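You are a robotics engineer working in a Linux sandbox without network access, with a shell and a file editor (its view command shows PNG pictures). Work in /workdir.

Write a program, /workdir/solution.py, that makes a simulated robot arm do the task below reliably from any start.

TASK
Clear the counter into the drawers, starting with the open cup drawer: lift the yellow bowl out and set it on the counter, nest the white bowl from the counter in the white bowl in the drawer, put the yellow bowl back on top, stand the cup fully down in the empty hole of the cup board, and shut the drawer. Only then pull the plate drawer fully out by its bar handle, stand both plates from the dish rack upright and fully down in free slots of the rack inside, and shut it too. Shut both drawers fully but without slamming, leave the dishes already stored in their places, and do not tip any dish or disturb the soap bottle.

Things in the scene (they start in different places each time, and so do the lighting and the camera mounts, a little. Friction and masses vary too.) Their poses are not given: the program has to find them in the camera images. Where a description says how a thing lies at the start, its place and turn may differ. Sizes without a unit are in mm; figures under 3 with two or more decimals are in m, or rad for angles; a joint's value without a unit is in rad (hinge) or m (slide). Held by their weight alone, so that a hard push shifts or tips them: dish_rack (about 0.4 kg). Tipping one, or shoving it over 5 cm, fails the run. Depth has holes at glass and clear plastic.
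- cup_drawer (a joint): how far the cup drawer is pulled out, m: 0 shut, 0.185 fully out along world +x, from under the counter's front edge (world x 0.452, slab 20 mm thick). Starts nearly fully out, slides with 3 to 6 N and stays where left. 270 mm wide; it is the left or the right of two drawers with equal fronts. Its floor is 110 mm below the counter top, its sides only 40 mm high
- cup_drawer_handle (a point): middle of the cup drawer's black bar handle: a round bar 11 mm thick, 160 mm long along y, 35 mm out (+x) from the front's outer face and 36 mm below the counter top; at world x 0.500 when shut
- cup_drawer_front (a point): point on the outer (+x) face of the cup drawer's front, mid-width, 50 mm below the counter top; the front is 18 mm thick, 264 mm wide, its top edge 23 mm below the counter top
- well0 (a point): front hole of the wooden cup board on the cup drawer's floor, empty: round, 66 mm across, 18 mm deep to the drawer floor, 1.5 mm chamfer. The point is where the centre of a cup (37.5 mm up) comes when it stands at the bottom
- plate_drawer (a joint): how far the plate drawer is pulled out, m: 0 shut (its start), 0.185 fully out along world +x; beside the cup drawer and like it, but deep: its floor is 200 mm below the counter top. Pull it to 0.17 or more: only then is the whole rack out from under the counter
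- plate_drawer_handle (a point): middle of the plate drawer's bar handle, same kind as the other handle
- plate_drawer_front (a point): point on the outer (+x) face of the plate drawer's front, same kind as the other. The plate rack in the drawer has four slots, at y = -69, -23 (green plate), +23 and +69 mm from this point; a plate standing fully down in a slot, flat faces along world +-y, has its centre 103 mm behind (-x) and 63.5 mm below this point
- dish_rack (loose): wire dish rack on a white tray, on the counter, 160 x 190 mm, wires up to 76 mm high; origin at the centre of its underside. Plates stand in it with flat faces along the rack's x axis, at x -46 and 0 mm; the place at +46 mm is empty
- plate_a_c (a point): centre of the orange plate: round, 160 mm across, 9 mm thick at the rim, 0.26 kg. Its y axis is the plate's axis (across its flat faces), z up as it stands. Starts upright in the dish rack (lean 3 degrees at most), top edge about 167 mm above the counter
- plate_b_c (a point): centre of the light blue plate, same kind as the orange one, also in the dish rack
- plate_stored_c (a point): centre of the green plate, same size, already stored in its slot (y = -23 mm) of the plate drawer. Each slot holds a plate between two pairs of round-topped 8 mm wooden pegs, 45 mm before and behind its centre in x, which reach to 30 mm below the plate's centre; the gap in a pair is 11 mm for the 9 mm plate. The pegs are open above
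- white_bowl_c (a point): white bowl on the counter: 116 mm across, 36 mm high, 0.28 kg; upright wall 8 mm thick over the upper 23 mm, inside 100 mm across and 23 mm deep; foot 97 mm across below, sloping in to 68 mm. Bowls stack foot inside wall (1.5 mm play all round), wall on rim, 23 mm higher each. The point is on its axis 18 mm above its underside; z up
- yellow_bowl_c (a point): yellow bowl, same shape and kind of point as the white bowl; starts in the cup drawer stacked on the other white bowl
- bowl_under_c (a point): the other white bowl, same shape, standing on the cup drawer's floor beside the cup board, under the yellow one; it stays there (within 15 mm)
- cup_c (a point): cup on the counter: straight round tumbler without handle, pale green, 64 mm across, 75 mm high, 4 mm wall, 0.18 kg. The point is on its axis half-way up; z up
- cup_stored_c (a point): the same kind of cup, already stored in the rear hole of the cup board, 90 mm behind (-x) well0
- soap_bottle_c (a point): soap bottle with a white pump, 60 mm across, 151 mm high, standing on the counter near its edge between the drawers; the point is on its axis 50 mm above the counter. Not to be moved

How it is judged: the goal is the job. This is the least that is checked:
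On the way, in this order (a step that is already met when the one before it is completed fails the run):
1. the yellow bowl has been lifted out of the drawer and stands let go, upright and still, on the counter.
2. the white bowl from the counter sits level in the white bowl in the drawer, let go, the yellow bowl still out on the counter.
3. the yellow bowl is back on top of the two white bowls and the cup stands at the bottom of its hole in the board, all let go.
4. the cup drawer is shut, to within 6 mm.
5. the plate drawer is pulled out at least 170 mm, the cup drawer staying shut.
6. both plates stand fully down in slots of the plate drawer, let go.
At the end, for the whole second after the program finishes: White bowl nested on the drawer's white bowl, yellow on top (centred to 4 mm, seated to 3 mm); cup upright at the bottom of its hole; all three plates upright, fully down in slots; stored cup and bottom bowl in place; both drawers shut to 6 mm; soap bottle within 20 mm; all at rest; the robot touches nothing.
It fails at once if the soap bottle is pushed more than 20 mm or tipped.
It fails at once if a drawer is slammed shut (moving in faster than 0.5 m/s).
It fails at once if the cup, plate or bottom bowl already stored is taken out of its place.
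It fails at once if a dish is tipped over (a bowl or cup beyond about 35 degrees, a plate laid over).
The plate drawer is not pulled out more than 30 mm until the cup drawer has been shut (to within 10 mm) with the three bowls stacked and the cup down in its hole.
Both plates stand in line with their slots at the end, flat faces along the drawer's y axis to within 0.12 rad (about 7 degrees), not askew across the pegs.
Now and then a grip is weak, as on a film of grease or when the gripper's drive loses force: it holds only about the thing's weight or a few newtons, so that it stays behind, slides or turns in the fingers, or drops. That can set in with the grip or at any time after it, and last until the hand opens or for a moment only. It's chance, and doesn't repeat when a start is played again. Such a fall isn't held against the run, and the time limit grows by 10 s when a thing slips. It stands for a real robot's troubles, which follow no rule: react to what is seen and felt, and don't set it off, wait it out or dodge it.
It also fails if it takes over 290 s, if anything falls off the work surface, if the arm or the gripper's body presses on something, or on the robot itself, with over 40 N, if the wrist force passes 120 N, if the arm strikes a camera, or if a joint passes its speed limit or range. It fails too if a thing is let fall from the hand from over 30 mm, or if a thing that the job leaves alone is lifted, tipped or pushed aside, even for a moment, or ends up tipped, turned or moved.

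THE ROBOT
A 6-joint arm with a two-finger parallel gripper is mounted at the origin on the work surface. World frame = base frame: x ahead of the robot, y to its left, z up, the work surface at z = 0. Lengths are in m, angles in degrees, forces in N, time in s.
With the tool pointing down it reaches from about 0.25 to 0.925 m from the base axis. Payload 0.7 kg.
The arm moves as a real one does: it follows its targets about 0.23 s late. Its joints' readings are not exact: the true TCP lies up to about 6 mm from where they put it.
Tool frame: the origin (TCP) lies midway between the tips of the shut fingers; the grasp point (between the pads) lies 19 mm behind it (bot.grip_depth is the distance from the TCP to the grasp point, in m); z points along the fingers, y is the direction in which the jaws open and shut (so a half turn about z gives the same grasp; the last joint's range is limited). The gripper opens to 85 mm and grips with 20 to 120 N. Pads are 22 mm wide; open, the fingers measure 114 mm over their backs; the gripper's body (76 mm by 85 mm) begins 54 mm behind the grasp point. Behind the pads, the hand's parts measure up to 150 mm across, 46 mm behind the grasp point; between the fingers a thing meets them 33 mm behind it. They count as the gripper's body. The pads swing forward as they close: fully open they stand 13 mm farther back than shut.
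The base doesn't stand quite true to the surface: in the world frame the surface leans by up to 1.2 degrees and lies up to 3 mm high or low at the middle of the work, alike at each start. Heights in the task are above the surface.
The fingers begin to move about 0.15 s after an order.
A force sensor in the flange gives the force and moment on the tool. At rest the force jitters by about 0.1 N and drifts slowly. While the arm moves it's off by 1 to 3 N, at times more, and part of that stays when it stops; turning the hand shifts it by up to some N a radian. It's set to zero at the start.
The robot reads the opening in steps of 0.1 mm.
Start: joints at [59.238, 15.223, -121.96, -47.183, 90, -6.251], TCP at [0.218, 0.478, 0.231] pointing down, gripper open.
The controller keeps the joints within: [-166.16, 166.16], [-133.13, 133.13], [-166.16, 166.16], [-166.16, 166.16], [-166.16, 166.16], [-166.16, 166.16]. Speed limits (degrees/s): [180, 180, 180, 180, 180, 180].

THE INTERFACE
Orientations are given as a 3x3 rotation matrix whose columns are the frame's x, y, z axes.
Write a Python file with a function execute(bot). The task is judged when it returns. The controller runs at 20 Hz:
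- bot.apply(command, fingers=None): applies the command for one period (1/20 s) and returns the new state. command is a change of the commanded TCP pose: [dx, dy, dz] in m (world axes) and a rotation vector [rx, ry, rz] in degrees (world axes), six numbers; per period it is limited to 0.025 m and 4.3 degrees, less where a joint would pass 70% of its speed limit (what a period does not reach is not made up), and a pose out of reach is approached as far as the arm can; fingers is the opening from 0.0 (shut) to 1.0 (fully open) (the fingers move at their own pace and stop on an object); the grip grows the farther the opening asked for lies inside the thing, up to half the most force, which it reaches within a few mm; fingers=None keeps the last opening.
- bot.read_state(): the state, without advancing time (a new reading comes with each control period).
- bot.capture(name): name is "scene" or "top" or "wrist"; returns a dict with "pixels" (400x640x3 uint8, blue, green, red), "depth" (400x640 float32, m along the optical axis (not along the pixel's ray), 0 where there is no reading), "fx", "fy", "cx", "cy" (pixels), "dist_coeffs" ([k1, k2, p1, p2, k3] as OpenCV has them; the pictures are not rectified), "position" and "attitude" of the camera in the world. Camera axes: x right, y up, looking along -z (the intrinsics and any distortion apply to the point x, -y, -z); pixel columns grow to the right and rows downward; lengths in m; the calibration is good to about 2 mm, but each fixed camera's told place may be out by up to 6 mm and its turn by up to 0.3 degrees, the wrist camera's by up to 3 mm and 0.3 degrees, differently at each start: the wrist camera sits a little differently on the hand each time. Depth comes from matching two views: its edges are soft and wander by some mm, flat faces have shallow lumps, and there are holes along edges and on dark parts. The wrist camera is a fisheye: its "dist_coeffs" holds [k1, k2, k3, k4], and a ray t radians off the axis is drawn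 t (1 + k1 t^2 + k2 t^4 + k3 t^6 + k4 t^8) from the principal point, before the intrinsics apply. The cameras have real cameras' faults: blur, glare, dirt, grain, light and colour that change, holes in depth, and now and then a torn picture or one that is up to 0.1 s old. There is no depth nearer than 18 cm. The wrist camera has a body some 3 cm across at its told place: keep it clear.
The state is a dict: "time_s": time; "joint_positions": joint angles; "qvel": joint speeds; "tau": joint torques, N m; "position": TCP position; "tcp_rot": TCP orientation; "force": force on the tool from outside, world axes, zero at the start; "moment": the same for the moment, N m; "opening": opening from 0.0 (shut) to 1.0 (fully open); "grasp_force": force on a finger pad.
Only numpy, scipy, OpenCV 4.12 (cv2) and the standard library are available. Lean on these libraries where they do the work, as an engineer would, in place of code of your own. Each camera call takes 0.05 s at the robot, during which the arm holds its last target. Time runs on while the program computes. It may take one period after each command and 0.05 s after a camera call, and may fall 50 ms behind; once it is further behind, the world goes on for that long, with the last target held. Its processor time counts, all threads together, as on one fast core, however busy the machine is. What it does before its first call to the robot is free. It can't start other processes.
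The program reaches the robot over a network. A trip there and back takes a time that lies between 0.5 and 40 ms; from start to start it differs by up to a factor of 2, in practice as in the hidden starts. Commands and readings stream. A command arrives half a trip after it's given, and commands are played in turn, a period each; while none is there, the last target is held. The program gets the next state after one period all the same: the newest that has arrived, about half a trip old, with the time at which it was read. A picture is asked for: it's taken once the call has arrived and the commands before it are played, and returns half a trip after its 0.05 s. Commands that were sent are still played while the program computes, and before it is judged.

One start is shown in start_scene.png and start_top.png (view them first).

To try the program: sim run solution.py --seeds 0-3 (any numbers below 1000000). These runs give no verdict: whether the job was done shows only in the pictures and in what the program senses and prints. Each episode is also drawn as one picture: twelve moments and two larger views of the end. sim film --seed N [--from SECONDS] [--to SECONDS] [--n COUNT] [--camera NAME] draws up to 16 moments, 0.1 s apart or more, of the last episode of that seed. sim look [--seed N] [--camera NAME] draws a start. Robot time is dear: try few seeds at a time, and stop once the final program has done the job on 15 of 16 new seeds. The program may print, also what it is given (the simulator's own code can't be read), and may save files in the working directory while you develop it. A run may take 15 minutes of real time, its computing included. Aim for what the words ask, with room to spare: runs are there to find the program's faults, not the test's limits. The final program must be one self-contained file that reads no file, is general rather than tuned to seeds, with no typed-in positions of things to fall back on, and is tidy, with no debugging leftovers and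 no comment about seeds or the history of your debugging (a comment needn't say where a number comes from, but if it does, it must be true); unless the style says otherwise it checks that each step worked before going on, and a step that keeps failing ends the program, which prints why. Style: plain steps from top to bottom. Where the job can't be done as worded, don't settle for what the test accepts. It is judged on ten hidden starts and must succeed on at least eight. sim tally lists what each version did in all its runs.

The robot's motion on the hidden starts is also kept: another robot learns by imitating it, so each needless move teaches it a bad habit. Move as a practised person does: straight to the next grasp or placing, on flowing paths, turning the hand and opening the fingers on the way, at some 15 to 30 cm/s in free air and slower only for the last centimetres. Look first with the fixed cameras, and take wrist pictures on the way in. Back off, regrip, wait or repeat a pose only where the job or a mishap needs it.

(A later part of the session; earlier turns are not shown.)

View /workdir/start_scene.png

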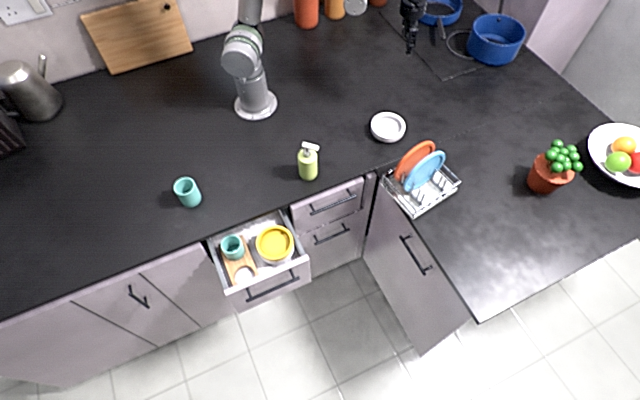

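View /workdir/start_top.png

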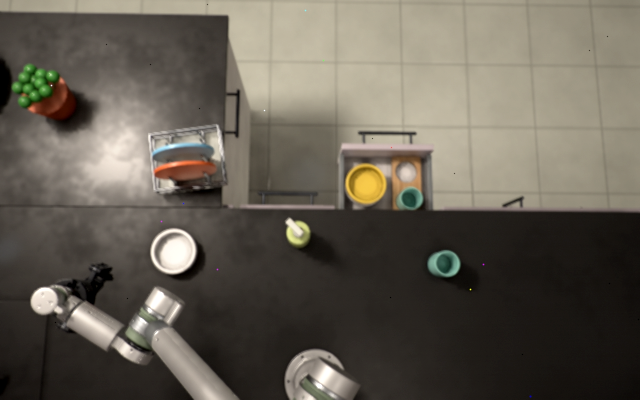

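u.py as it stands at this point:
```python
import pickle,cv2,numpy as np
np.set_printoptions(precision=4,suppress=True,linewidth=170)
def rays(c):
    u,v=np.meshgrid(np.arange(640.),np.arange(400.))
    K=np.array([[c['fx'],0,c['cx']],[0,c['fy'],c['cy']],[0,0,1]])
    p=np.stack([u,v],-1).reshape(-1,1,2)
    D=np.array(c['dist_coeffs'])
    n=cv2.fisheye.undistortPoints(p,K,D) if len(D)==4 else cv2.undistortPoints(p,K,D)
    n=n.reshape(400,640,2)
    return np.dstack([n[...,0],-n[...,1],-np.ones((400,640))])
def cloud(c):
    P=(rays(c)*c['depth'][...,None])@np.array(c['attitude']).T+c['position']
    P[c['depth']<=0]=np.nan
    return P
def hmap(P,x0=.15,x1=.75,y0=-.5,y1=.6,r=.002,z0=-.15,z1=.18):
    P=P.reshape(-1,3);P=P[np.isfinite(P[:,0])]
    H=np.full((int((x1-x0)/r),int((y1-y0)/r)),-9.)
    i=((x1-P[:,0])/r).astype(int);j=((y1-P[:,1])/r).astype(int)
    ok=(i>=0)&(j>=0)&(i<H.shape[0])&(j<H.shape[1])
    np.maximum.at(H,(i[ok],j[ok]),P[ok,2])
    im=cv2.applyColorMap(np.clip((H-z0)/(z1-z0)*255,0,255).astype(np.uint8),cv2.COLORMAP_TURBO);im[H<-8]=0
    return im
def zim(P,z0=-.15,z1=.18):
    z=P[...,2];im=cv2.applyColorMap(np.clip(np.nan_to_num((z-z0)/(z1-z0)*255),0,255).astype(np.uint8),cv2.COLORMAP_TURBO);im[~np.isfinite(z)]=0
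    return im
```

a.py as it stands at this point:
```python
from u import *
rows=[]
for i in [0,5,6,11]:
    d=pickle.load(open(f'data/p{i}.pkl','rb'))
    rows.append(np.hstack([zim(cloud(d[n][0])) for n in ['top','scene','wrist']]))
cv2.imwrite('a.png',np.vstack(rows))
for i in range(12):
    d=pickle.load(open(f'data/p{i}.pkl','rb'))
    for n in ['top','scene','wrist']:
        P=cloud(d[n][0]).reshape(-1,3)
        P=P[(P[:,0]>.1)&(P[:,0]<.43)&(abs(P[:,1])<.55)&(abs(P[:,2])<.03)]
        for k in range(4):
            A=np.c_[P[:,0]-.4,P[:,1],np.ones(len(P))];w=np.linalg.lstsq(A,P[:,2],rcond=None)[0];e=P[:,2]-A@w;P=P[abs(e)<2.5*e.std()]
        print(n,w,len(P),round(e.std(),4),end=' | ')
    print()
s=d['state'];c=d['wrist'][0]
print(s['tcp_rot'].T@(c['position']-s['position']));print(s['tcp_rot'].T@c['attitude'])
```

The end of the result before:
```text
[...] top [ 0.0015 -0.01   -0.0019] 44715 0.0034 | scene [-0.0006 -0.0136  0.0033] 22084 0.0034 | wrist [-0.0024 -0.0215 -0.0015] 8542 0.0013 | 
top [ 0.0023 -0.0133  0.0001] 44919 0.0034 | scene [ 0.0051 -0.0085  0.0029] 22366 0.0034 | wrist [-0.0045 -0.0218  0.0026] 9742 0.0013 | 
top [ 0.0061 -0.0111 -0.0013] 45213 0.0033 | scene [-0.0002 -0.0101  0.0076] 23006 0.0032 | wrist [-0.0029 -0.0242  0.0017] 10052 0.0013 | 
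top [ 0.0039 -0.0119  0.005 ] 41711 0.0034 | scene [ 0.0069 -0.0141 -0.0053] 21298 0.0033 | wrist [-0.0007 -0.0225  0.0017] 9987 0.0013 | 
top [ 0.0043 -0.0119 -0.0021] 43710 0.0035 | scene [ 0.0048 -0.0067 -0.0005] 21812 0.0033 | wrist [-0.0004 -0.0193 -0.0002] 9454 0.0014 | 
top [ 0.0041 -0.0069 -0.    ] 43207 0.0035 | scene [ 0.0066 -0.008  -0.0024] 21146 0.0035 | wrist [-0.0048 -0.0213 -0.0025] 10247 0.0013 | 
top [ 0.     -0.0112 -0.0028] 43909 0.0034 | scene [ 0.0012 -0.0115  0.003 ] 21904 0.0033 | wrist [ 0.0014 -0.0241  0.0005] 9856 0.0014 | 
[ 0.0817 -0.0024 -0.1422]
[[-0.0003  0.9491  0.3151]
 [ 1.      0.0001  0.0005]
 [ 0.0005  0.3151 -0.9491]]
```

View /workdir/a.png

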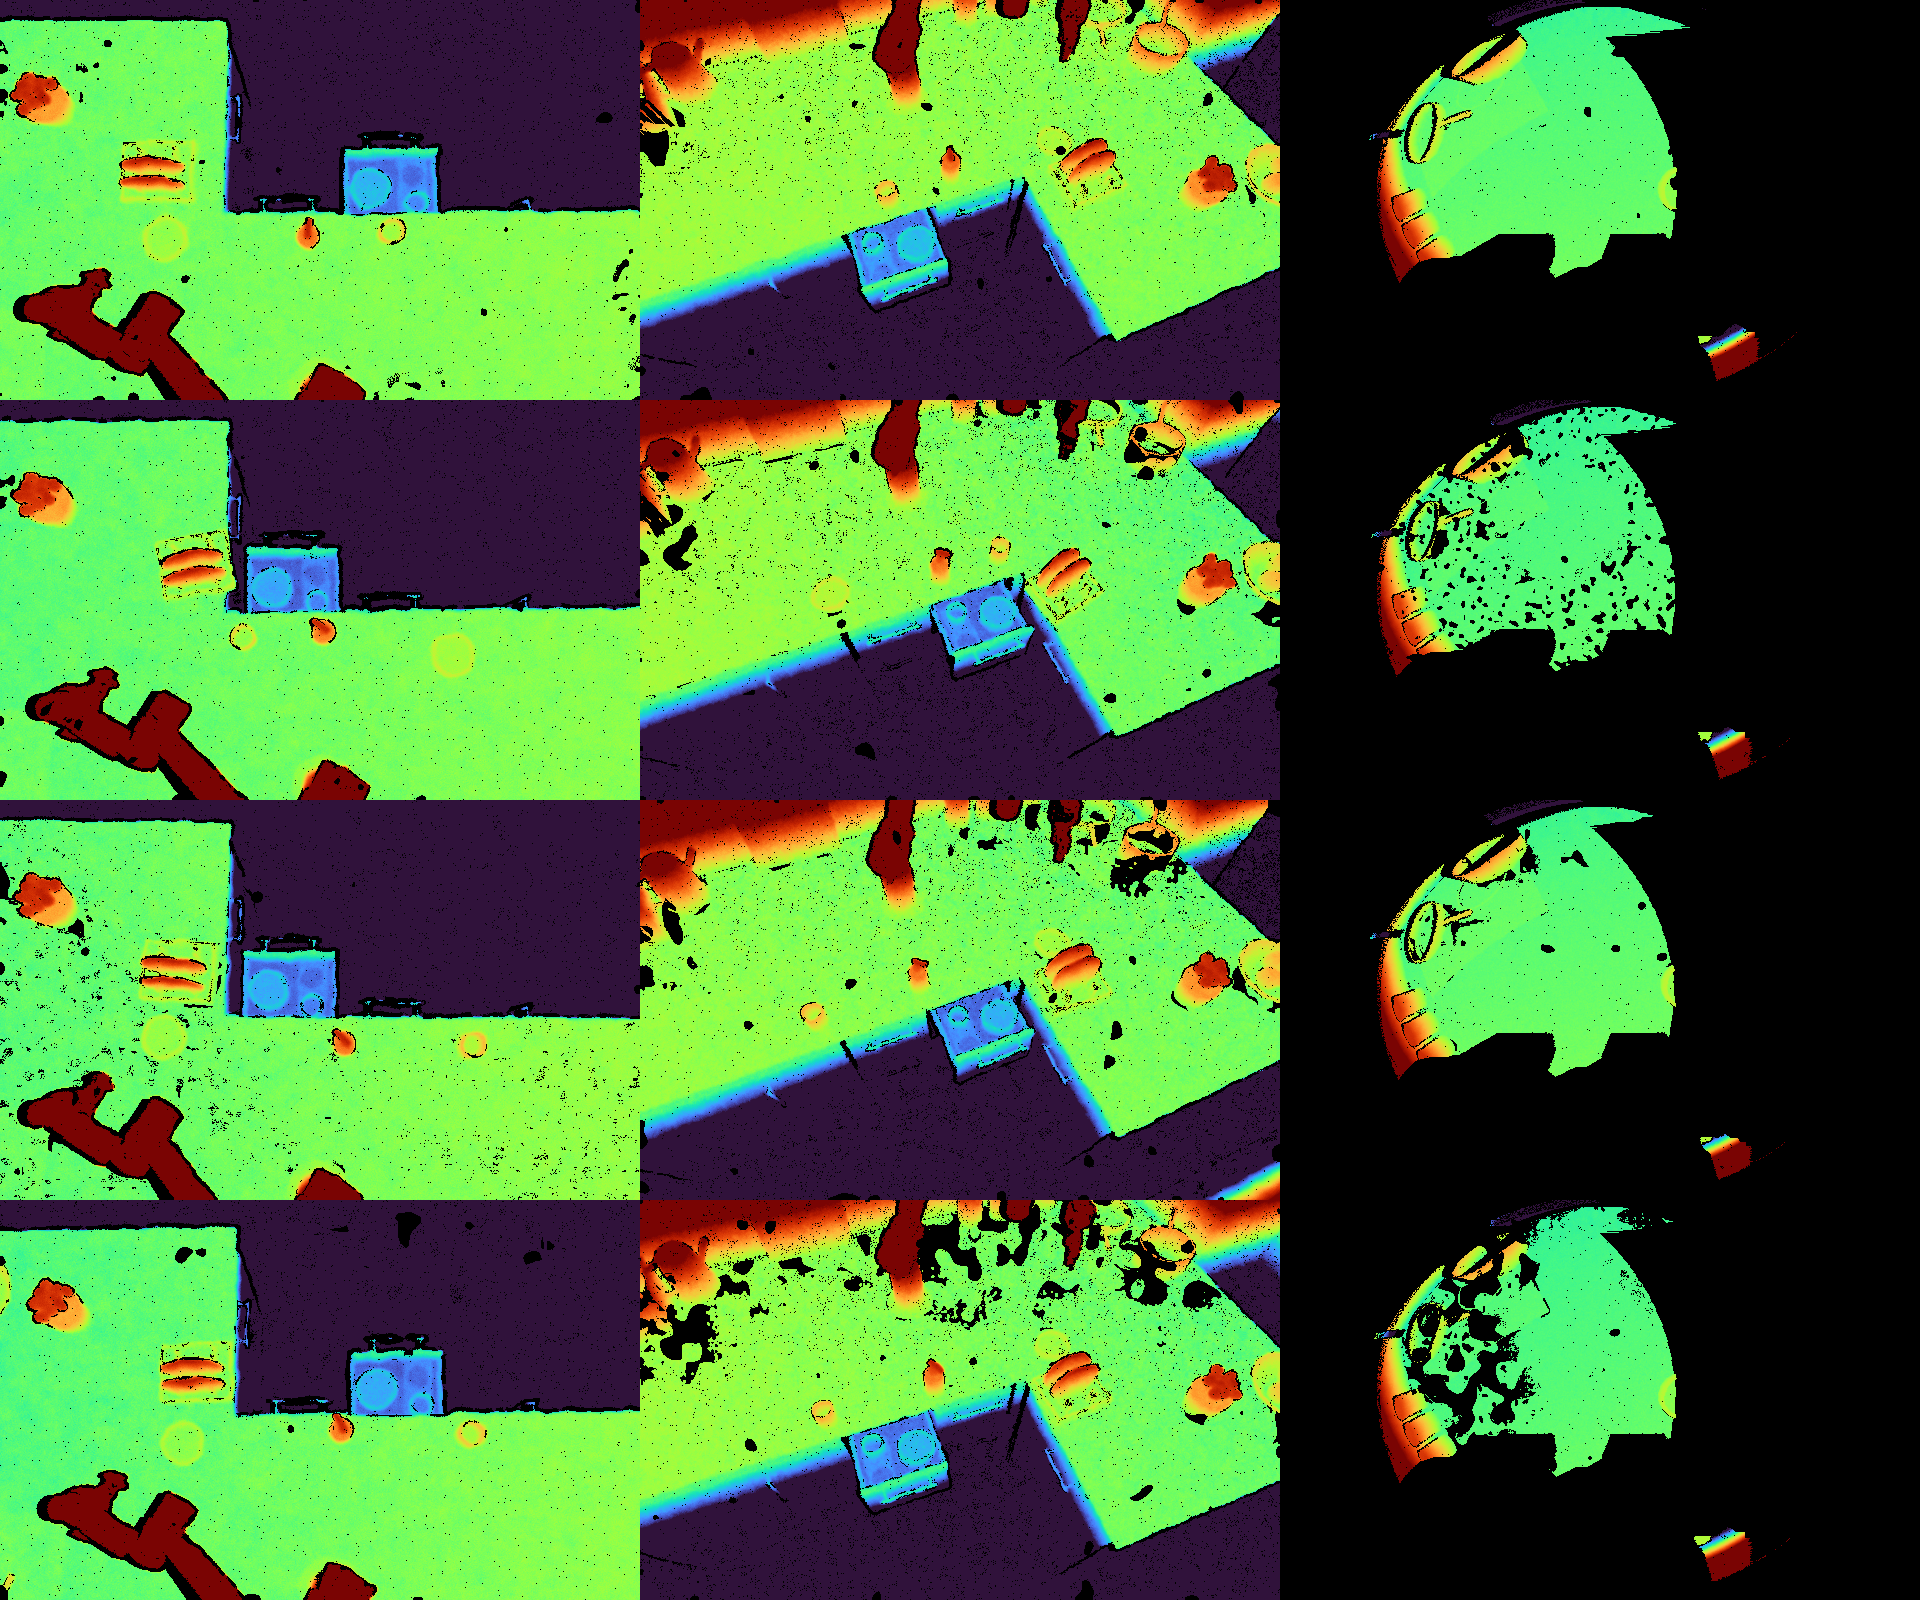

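```bash
cd /workdir; cat > a.py <<'E'
from u import *
d=pickle.load(open(f'data/p7.pkl','rb'));c=d['wrist'][0]
D=c['depth'];im=cv2.applyColorMap(np.clip(D/.8*255,0,255).astype(np.uint8),cv2.COLORMAP_TURBO);im[D<=0]=0
a=cv2.resize(np.hstack([cv2.addWeighted(im,.5,c['pixels'],.8,0)]),None,fx=2,fy=2)
t=cv2.resize(d['top'][0]['pixels'][100:300,140:460],None,fx=4,fy=4,interpolation=cv2.INTER_CUBIC)
cv2.imwrite('a.png',np.vstack([a,t]))
E
python3 a.py; sim look --seed 7 --camera foo; sim look --seed 7; ls pics
```

View /workdir/a.png

```text
picture: /workdir/pics/look_2.png
look_2.png
refused: cameras: scene, top, wrist
```

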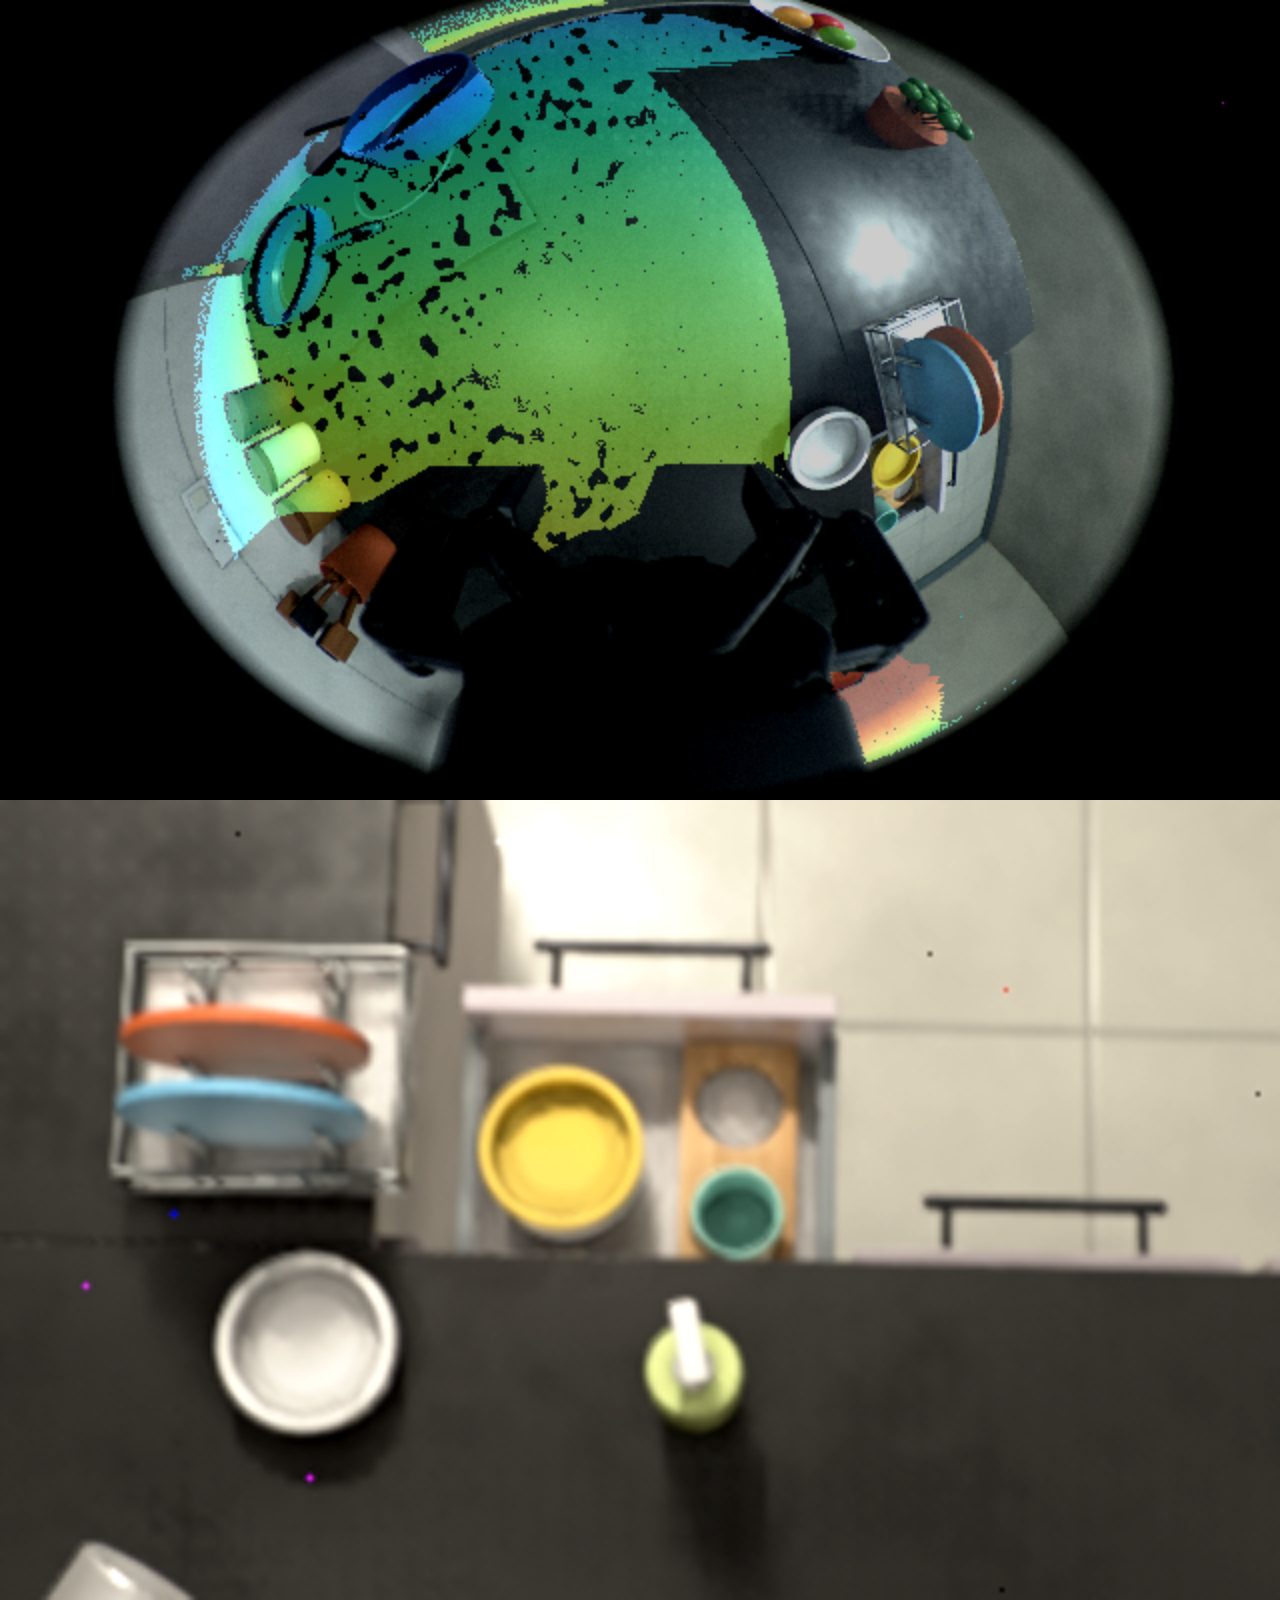

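```bash
cd /workdir; cat > a.py <<'E'
from u import *
rows=[]
for i in [0,4,5,6,9,11]:
    d=pickle.load(open(f'data/p{i}.pkl','rb'))
    P=cloud(d['top'][0]);P[P[...,2]>.2]=np.nan
    rows.append(hmap(P,r=.003,z0=-.13))
cv2.imwrite('a.png',cv2.resize(np.vstack([np.hstack(rows[i*2:i*2+2]) for i in range(3)]),None,fx=2.5,fy=2.5,interpolation=0))
d=pickle.load(open(f'data/p7.pkl','rb'))
P=cloud(d['top'][0])
for u,v in [(50,298),(90,320),(135,350),(165,305),(200,380),(108,272),(260,160),(280,185),(325,175),(325,202),(325,188),(300,185),(300,152),(400,201)]: print(u,v,P[v,u])
a=d['top'][0]['depth'];b=d['top'][1]['depth'];m=(a>0)&(b>0);print(np.median(abs(a-b)[m]))
E
python3 a.py
```

View /workdir/a.png

```text
50 298 [0.2158 0.4742 0.4894]
90 320 [0.1811 0.41   0.4736]
135 350 [0.1348 0.3276 0.4783]
165 305 [0.2097 0.2836 0.4791]
200 380 [0.1122 0.1861 0.6216]
108 272 [0.2679 0.4414 0.3402]
260 160 [ 0.6192  0.1998 -0.0728]
280 185 [ 0.548   0.1392 -0.0791]
325 175 [ 0.5899  0.0094 -0.1136]
325 202 [ 0.505   0.0077 -0.0964]
325 188 [ 0.547   0.0087 -0.0982]
300 185 [ 0.5527  0.0819 -0.0926]
300 152 [ 0.6322  0.0827 -0.0235]
400 201 [nan nan nan]
0.0040136576
```

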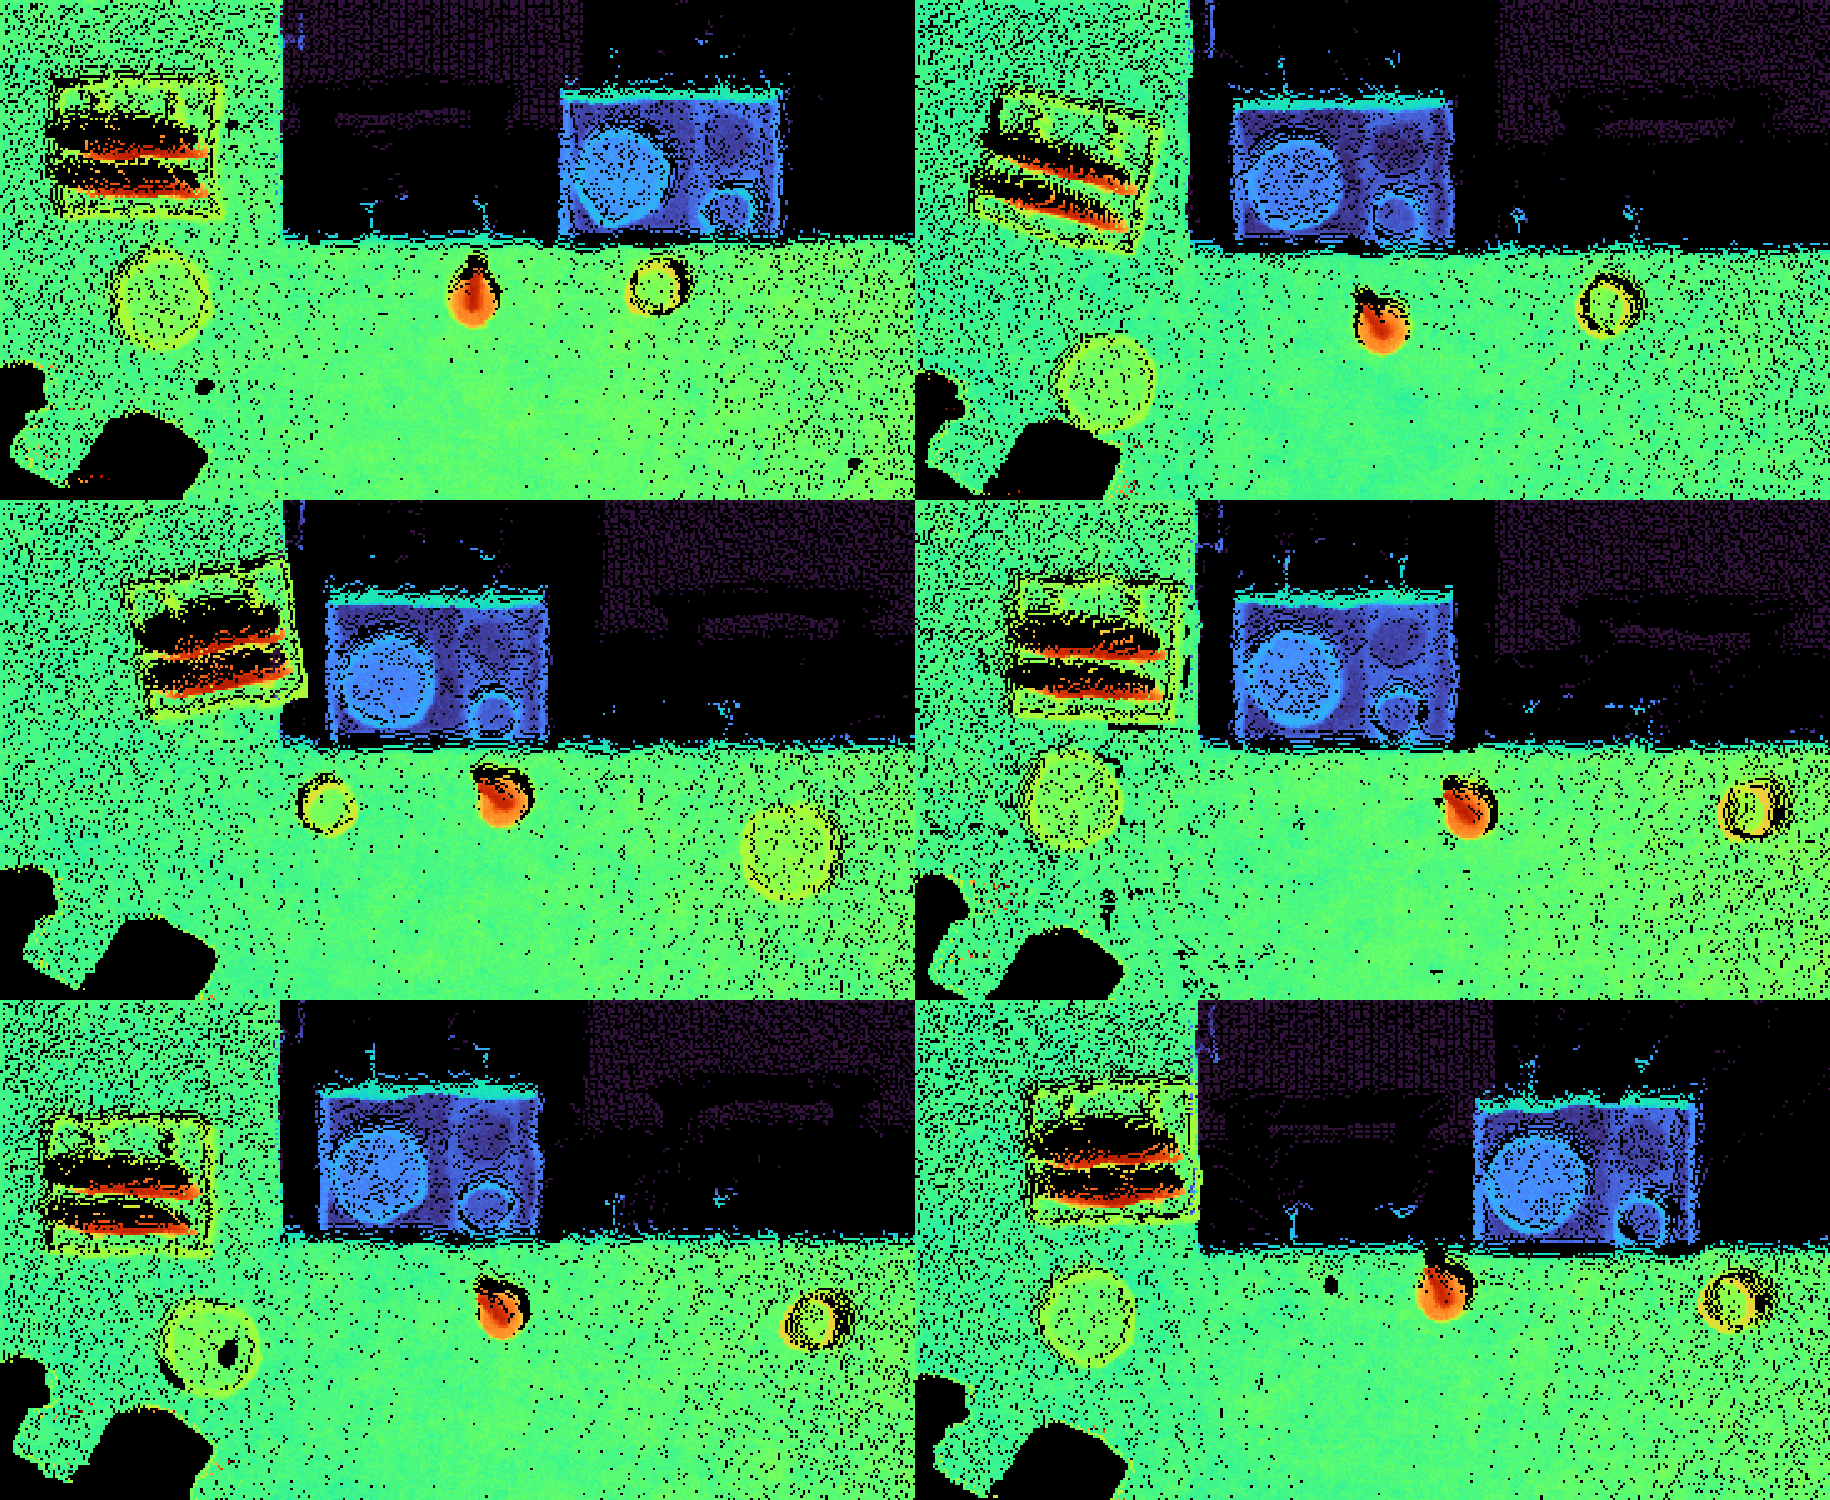

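```bash
cd /workdir; cat > core.py <<'E'
import cv2
import numpy as np
from scipy import ndimage, optimize
from scipy.spatial.transform import Rotation, Slerp

DT = 0.05
EDGE_X = 0.452
CELL = 0.003
GRID_X = np.arange(0.10, 0.78, CELL)
GRID_Y = np.arange(-0.66, 0.66, CELL)

class Failure(Exception):
    pass

def camera_matrix(shot):
    return np.array([[shot["fx"], 0, shot["cx"]], [0, shot["fy"], shot["cy"]], [0, 0, 1.0]])

def project(shot, points):
    local = (np.reshape(points, (-1, 3)) - shot["position"]) @ shot["attitude"] * [1, -1, -1]
    dist = np.asarray(shot["dist_coeffs"], float)
    lens = cv2.fisheye if len(dist) == 4 else cv2
    return lens.projectPoints(local[:, None], np.zeros(3), np.zeros(3), camera_matrix(shot), dist)[0][:, 0]

def point_cloud(shot):
    v, u = np.nonzero(shot["depth"] > 0)
    dist = np.asarray(shot["dist_coeffs"], float)
    lens = cv2.fisheye if len(dist) == 4 else cv2
    flat = lens.undistortPoints(np.c_[u, v].astype(float)[:, None], camera_matrix(shot), dist)[:, 0]
    local = np.c_[flat[:, 0], -flat[:, 1], -np.ones(len(u))] * shot["depth"][v, u, None]
    return local @ shot["attitude"].T + shot["position"]

def merge(shots):
    depth = np.array([s["depth"] for s in shots])
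    seen = (depth > 0).sum(0)
    middle = np.take_along_axis(np.sort(depth, 0), (len(shots) - (seen + 1) // 2).clip(max=len(shots)-1)[None], 0)[0]
    return dict(shots[-1], depth=middle, pixels=np.median([s["pixels"] for s in shots], 0).astype(np.uint8))

def fit_counter(cloud):
    near = cloud[(cloud[:, 0] > 0.15) & (cloud[:, 0] < EDGE_X - 0.02) & (abs(cloud[:, 1]) < 0.55) & (abs(cloud[:, 2]) < 0.03)][::7]
    rows = np.c_[near[:, :2], np.ones(len(near))]
    keep = np.ones(len(near), bool)
    for _ in range(4):
        plane = np.linalg.lstsq(rows[keep], near[keep, 2], rcond=None)[0]
        error = near[:, 2] - rows @ plane
        keep = abs(error) < 2.5 * error[keep].std()
    return plane

class Survey:
    def __init__(self, shot):
        self.shot = shot
        cloud = point_cloud(shot)
        self.plane = fit_counter(cloud)
        cloud[:, 2] -= cloud[:, :2] @ self.plane[:2] + self.plane[2]
        i = np.rint((cloud[:, 0] - GRID_X[0]) / CELL).astype(int)
        j = np.rint((cloud[:, 1] - GRID_Y[0]) / CELL).astype(int)
        keep = (i >= 0) & (i < len(GRID_X)) & (j >= 0) & (j < len(GRID_Y)) & (cloud[:, 2] > -0.25) & (cloud[:, 2] < 0.2)
        self.cloud = cloud[keep]
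        self.height = np.full((len(GRID_X), len(GRID_Y)), np.nan, np.float32)
        np.fmax.at(self.height, (i[keep], j[keep]), cloud[keep, 2])

    def share(self, low, high, r0, r1):
        n = int(r1 / CELL) + 1
        radius = np.hypot(*np.mgrid[-n:n + 1, -n:n + 1]) * CELL
        ring = ((radius >= r0) & (radius <= r1)).astype(np.float32)
        count = lambda mask: cv2.filter2D(mask.astype(np.float32), -1, ring, borderType=cv2.BORDER_CONSTANT)
        return count((self.height > low) & (self.height < high)) / np.maximum(count(np.isfinite(self.height)), 0.4 * ring.sum())

    def peak(self, score, least, name):
        i, j = np.unravel_index(np.argmax(cv2.GaussianBlur(score, (0, 0), 1)), score.shape)
        print(name, round(float(score[i,j]),2), end=' ')
        if score[i, j] < least:
            raise Failure(f"cannot find the {name}")
        return np.array([GRID_X[i], GRID_Y[j]])

    def bowl(self, base):
        return self.peak(self.share(base + .006, base + .045, 0, .057) * self.share(base + .02, base + .045, .048, .058)**.5 * self.share(-1, base + .012, .062, .075), .2, "bowl")
    def cup(self):
        return self.peak(self.share(.035, .085, .024, .034) * self.share(-1, .02, .04, .052) * self.share(-.01, .06, 0, .02), .2, "cup")
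    def bottle(self):
        return self.peak(self.share(.08, .165, 0, .028) * self.share(-1, .02, .04, .06), .2, "bottle")
    def front(self):
        c = self.cloud
        top = c[(c[:, 0] > EDGE_X + .1) & (c[:, 0] < EDGE_X + .215) & (abs(c[:, 2] + .023) < .008)]
        counts = np.histogram2d(top[:, 0], top[:, 1], [np.r_[GRID_X, 1] - CELL / 2, np.r_[GRID_Y, 1] - CELL / 2])[0]
        score = cv2.blur((counts > 0).astype(np.float32), (89, 5))
        return self.peak(score, .2, "front") + [.009, 0]
    def hole(self, front):
        s = self.share(-.125, -.102, 0, .03) * self.share(-.101, -.08, .034, .044)
        s[abs(GRID_X - front[0] + .065) > .04] = 0
        s[:, abs(GRID_Y - front[1]) > .11] = 0
        return self.peak(s, .15, "hole")
    def plates(self, bottle):
        c = self.cloud
        tall = c[(c[:, 2] > .09) & (np.hypot(*(c[:, :2] - bottle).T) > .07)]
        counts = np.histogram2d(tall[:, 0], tall[:, 1], [np.r_[GRID_X, 1] - CELL / 2, np.r_[GRID_Y, 1] - CELL / 2])[0]
        mid = self.peak(cv2.GaussianBlur((counts > 0).astype(np.float32), (0, 0), 12), .05, "plates")
        tall = tall[np.hypot(*(tall[:, :2] - mid).T) < .11]
        best = None
        for yaw in np.radians(np.arange(-90, 90, 1.)):
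            across = (tall[:, :2] - mid) @ [np.cos(yaw), np.sin(yaw)]
            h = ndimage.gaussian_filter1d(np.histogram(across, 200, (-.1, .1))[0].astype(float), 3)
            pair = np.sqrt(h[:-46] * h[46:])
            if best is None or pair.max() > best[0]:
                best = pair.max(), yaw, -.1 + .0005 + .001 * pair.argmax()
        _, yaw, first = best
        normal, along = np.array([np.cos(yaw), np.sin(yaw)]), np.array([-np.sin(yaw), np.cos(yaw)])
        out = []
        for a in (first, first + .046):
            own = tall[abs((tall[:, :2] - mid) @ normal - a) < .012]
            b = np.mean(np.percentile((own[:, :2] - mid) @ along, [2, 98]))
            out.append(mid + a * normal + b * along)
        return out, yaw

def down(yaw, lean=(0, 0, 0)):
    return Rotation.from_rotvec(lean) * Rotation.from_euler("z", yaw) * Rotation.from_euler("x", np.pi)

class Arm:
    def __init__(self, bot):
        self.bot = bot
        self.state = bot.read_state()
        self.pos = np.array(self.state["position"])
        self.rot = Rotation.from_matrix(self.state["tcp_rot"])
    def step(self, pos=None, rot=None, fingers=None):
        pos = self.pos if pos is None else np.array(pos, float)
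        rot = self.rot if rot is None else rot
        self.state = self.bot.apply(np.r_[pos - self.pos, (rot * self.rot.inv()).as_rotvec(degrees=True)], fingers)
        self.pos, self.rot = pos, rot
    def wait(self, t, fingers=None):
        for _ in range(round(t/DT)): self.step(fingers=fingers)
    def line(self, pos, rot=None, v=.25, fingers=None):
        p0, r0 = self.pos, self.rot
        rot = rot or r0
        T = max(np.linalg.norm(pos - p0) / v * 1.5, (rot * r0.inv()).magnitude() / 1.0*1.5, .3)
        sl = Slerp([0, 1], Rotation.concatenate([r0, rot]))
        for t in np.linspace(0, 1, int(T / DT) + 1)[1:]:
            s = t * t * (3 - 2 * t)
            self.step(p0 + (pos - p0) * s, sl(s), fingers)
E
cat > a.py <<'E'
from core import *
import pickle,time
np.set_printoptions(precision=3,suppress=True)
for i in range(12):
    d=pickle.load(open(f'data/p{i}.pkl','rb'))
    t=time.time()
    s=Survey(merge(d['top']+d['top'][:1]))
    f=s.front();b=s.bottle();pl=s.plates(b)
    r=('\n  W',s.bowl(0),'Y',s.bowl(-.087)-f,'cup',s.cup(),'bot',b,'front',f,'hole',s.hole(f)-f,*pl[0],round(np.degrees(pl[1])))
    print(*r,round(time.time()-t,2))
E
python3 a.py
```

```text
front 0.5 bottle 0.92 plates 0.24 bowl 0.0 
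/workdir/core.py:76: RuntimeWarning: invalid value encountered in sqrt
  return self.peak(self.share(base + .006, base + .045, 0, .057) * self.share(base + .02, base + .045, .048, .058)**.5 * self.share(-1, base + .012, .062, .075), .2, "bowl")
Traceback (most recent call last):
  File "/workdir/a.py", line 9, in <module>
    r=('\n  W',s.bowl(0),'Y',s.bowl(-.087)-f,'cup',s.cup(),'bot',b,'front',f,'hole',s.hole(f)-f,*pl[0],round(np.degrees(pl[1])))
               ~~~~~~^^^
  File "/workdir/core.py", line 76, in bowl
    return self.peak(self.share(base + .006, base + .045, 0, .057) * self.share(base + .02, base + .045, .048, .058)**.5 * self.share(-1, base + .012, .062, .075), .2, "bowl")
           ~~~~~~~~~^^^^^^^^^^^^^^^^^^^^^^^^^^^^^^^^^^^^^^^^^^^^^^^^^^^^^^^^^^^^^^^^^^^^^^^^^^^^^^^^^^^^^^^^^^^^^^^^^^^^^^^^^^^^^^^^^^^^^^^^^^^^^^^^^^^^^^^^^^^^^^^^^^^^^^^^^^^
  File "/workdir/core.py", line 72, in peak
    raise Failure(f"cannot find the {name}")
core.Failure: cannot find the bowl
```

```bash
cd /workdir; sed -i 's/borderType=cv2.BORDER_CONSTANT)$/borderType=cv2.BORDER_CONSTANT).clip(0)/' core.py; python3 a.py
```

```text
front 0.5 bottle 0.92 plates 0.24 bowl 0.9 bowl 0.75 cup 0.86 hole 0.85 
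  W [0.391 0.408] Y [-0.105  0.057] cup [ 0.403 -0.186] bot [0.391 0.03 ] front [ 0.646 -0.204] hole [-0.063 -0.069] [0.517 0.424] [0.563 0.424] 1 0.44
front 0.52 bottle 0.91 plates 0.22 bowl 0.93 bowl 0.81 cup 0.84 hole 0.89 
  W [ 0.37  -0.279] Y [-0.102  0.054] cup [0.4  0.36] bot [0.373 0.027] front [ 0.646 -0.201] hole [-0.063 -0.075] [0.487 0.391] [0.533 0.395] 8 0.41
front 0.58 bottle 0.95 plates 0.22 bowl 0.92 bowl 0.78 cup 0.86 hole 0.73 
  W [ 0.331 -0.279] Y [-0.105  0.057] cup [0.316 0.312] bot [0.406 0.009] front [0.643 0.075] hole [-0.063 -0.069] [0.51 0.34] [0.556 0.342] 5 0.34
front 0.59 bottle 0.93 plates 0.23 bowl 0.88 bowl 0.77 cup 0.83 hole 0.83 
  W [ 0.331 -0.297] Y [-0.105  0.054] cup [0.334 0.357] bot [ 0.403 -0.009] front [ 0.64  -0.201] hole [-0.063 -0.066] [0.52  0.336] [0.566 0.341] -1 0.43
front 0.54 bottle 0.95 plates 0.21 bowl 0.88 bowl 0.71 cup 0.85 hole 0.86 
  W [0.289 0.369] Y [-0.102  0.054] cup [ 0.382 -0.228] bot [0.358 0.039] front [0.634 0.09 ] hole [-0.063 -0.069] [0.492 0.42 ] [0.536 0.406] -14 0.39
front 0.56 bottle 0.91 plates 0.23 bowl 0.9 bowl 0.78 cup 0.75 hole 0.65 
  W [ 0.328 -0.348] Y [-0.105  0.054] cup [0.379 0.207] bot [ 0.391 -0.003] front [0.64  0.081] hole [-0.063 -0.069] [0.528 0.324] [0.573 0.33 ] 12 0.4
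front 0.58 bottle 0.9 plates 0.21 bowl 0.92 bowl 0.78 cup 0.82 hole 0.85 
  W [0.391 0.411] Y [-0.102  0.057] cup [ 0.376 -0.399] bot [ 0.376 -0.063] front [0.64  0.087] hole [-0.063 -0.069] [0.517 0.376] [0.563 0.374] -2 0.49
front 0.57 bottle 0.97 plates 0.21 bowl 0.85 bowl 0.76 cup 0.82 hole 0.91 
  W [0.385 0.294] Y [-0.102  0.057] cup [ 0.349 -0.405] bot [0.37  0.036] front [0.643 0.081] hole [-0.063 -0.069] [0.521 0.331] [0.567 0.329] 0 0.38
front 0.56 bottle 0.96 plates 0.2 bowl 0.91 bowl 0.77 cup 0.78 hole 0.88 
  W [0.379 0.294] Y [-0.108  0.057] cup [ 0.379 -0.255] bot [ 0.37  -0.006] front [0.64  0.081] hole [-0.06  -0.069] [0.511 0.345] [0.556 0.339] -9 0.42
front 0.56 bottle 0.93 plates 0.22 bowl 0.88 bowl 0.77 cup 0.78 hole 0.83 
  W [0.331 0.348] Y [-0.105  0.06 ] cup [ 0.364 -0.375] bot [ 0.376 -0.003] front [0.649 0.087] hole [-0.063 -0.069] [0.473 0.437] [0.519 0.431] -1 0.35
front 0.56 bottle 0.94 plates 0.15 bowl 0.92 bowl 0.79 cup 0.75 hole 0.78 
  W [ 0.352 -0.303] Y [-0.108  0.063] cup [0.349 0.276] bot [ 0.364 -0.027] front [0.643 0.084] hole [-0.063 -0.069] [0.429 0.437] [0.474 0.427] -13 0.51
front 0.44 bottle 0.95 plates 0.23 bowl 0.92 bowl 0.78 cup 0.83 hole 0.86 
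  W [0.37  0.393] Y [-0.105  0.057] cup [ 0.385 -0.378] bot [ 0.4   -0.033] front [ 0.637 -0.201] hole [-0.063 -0.072] [0.51  0.351] [0.556 0.355] 5 0.43
```

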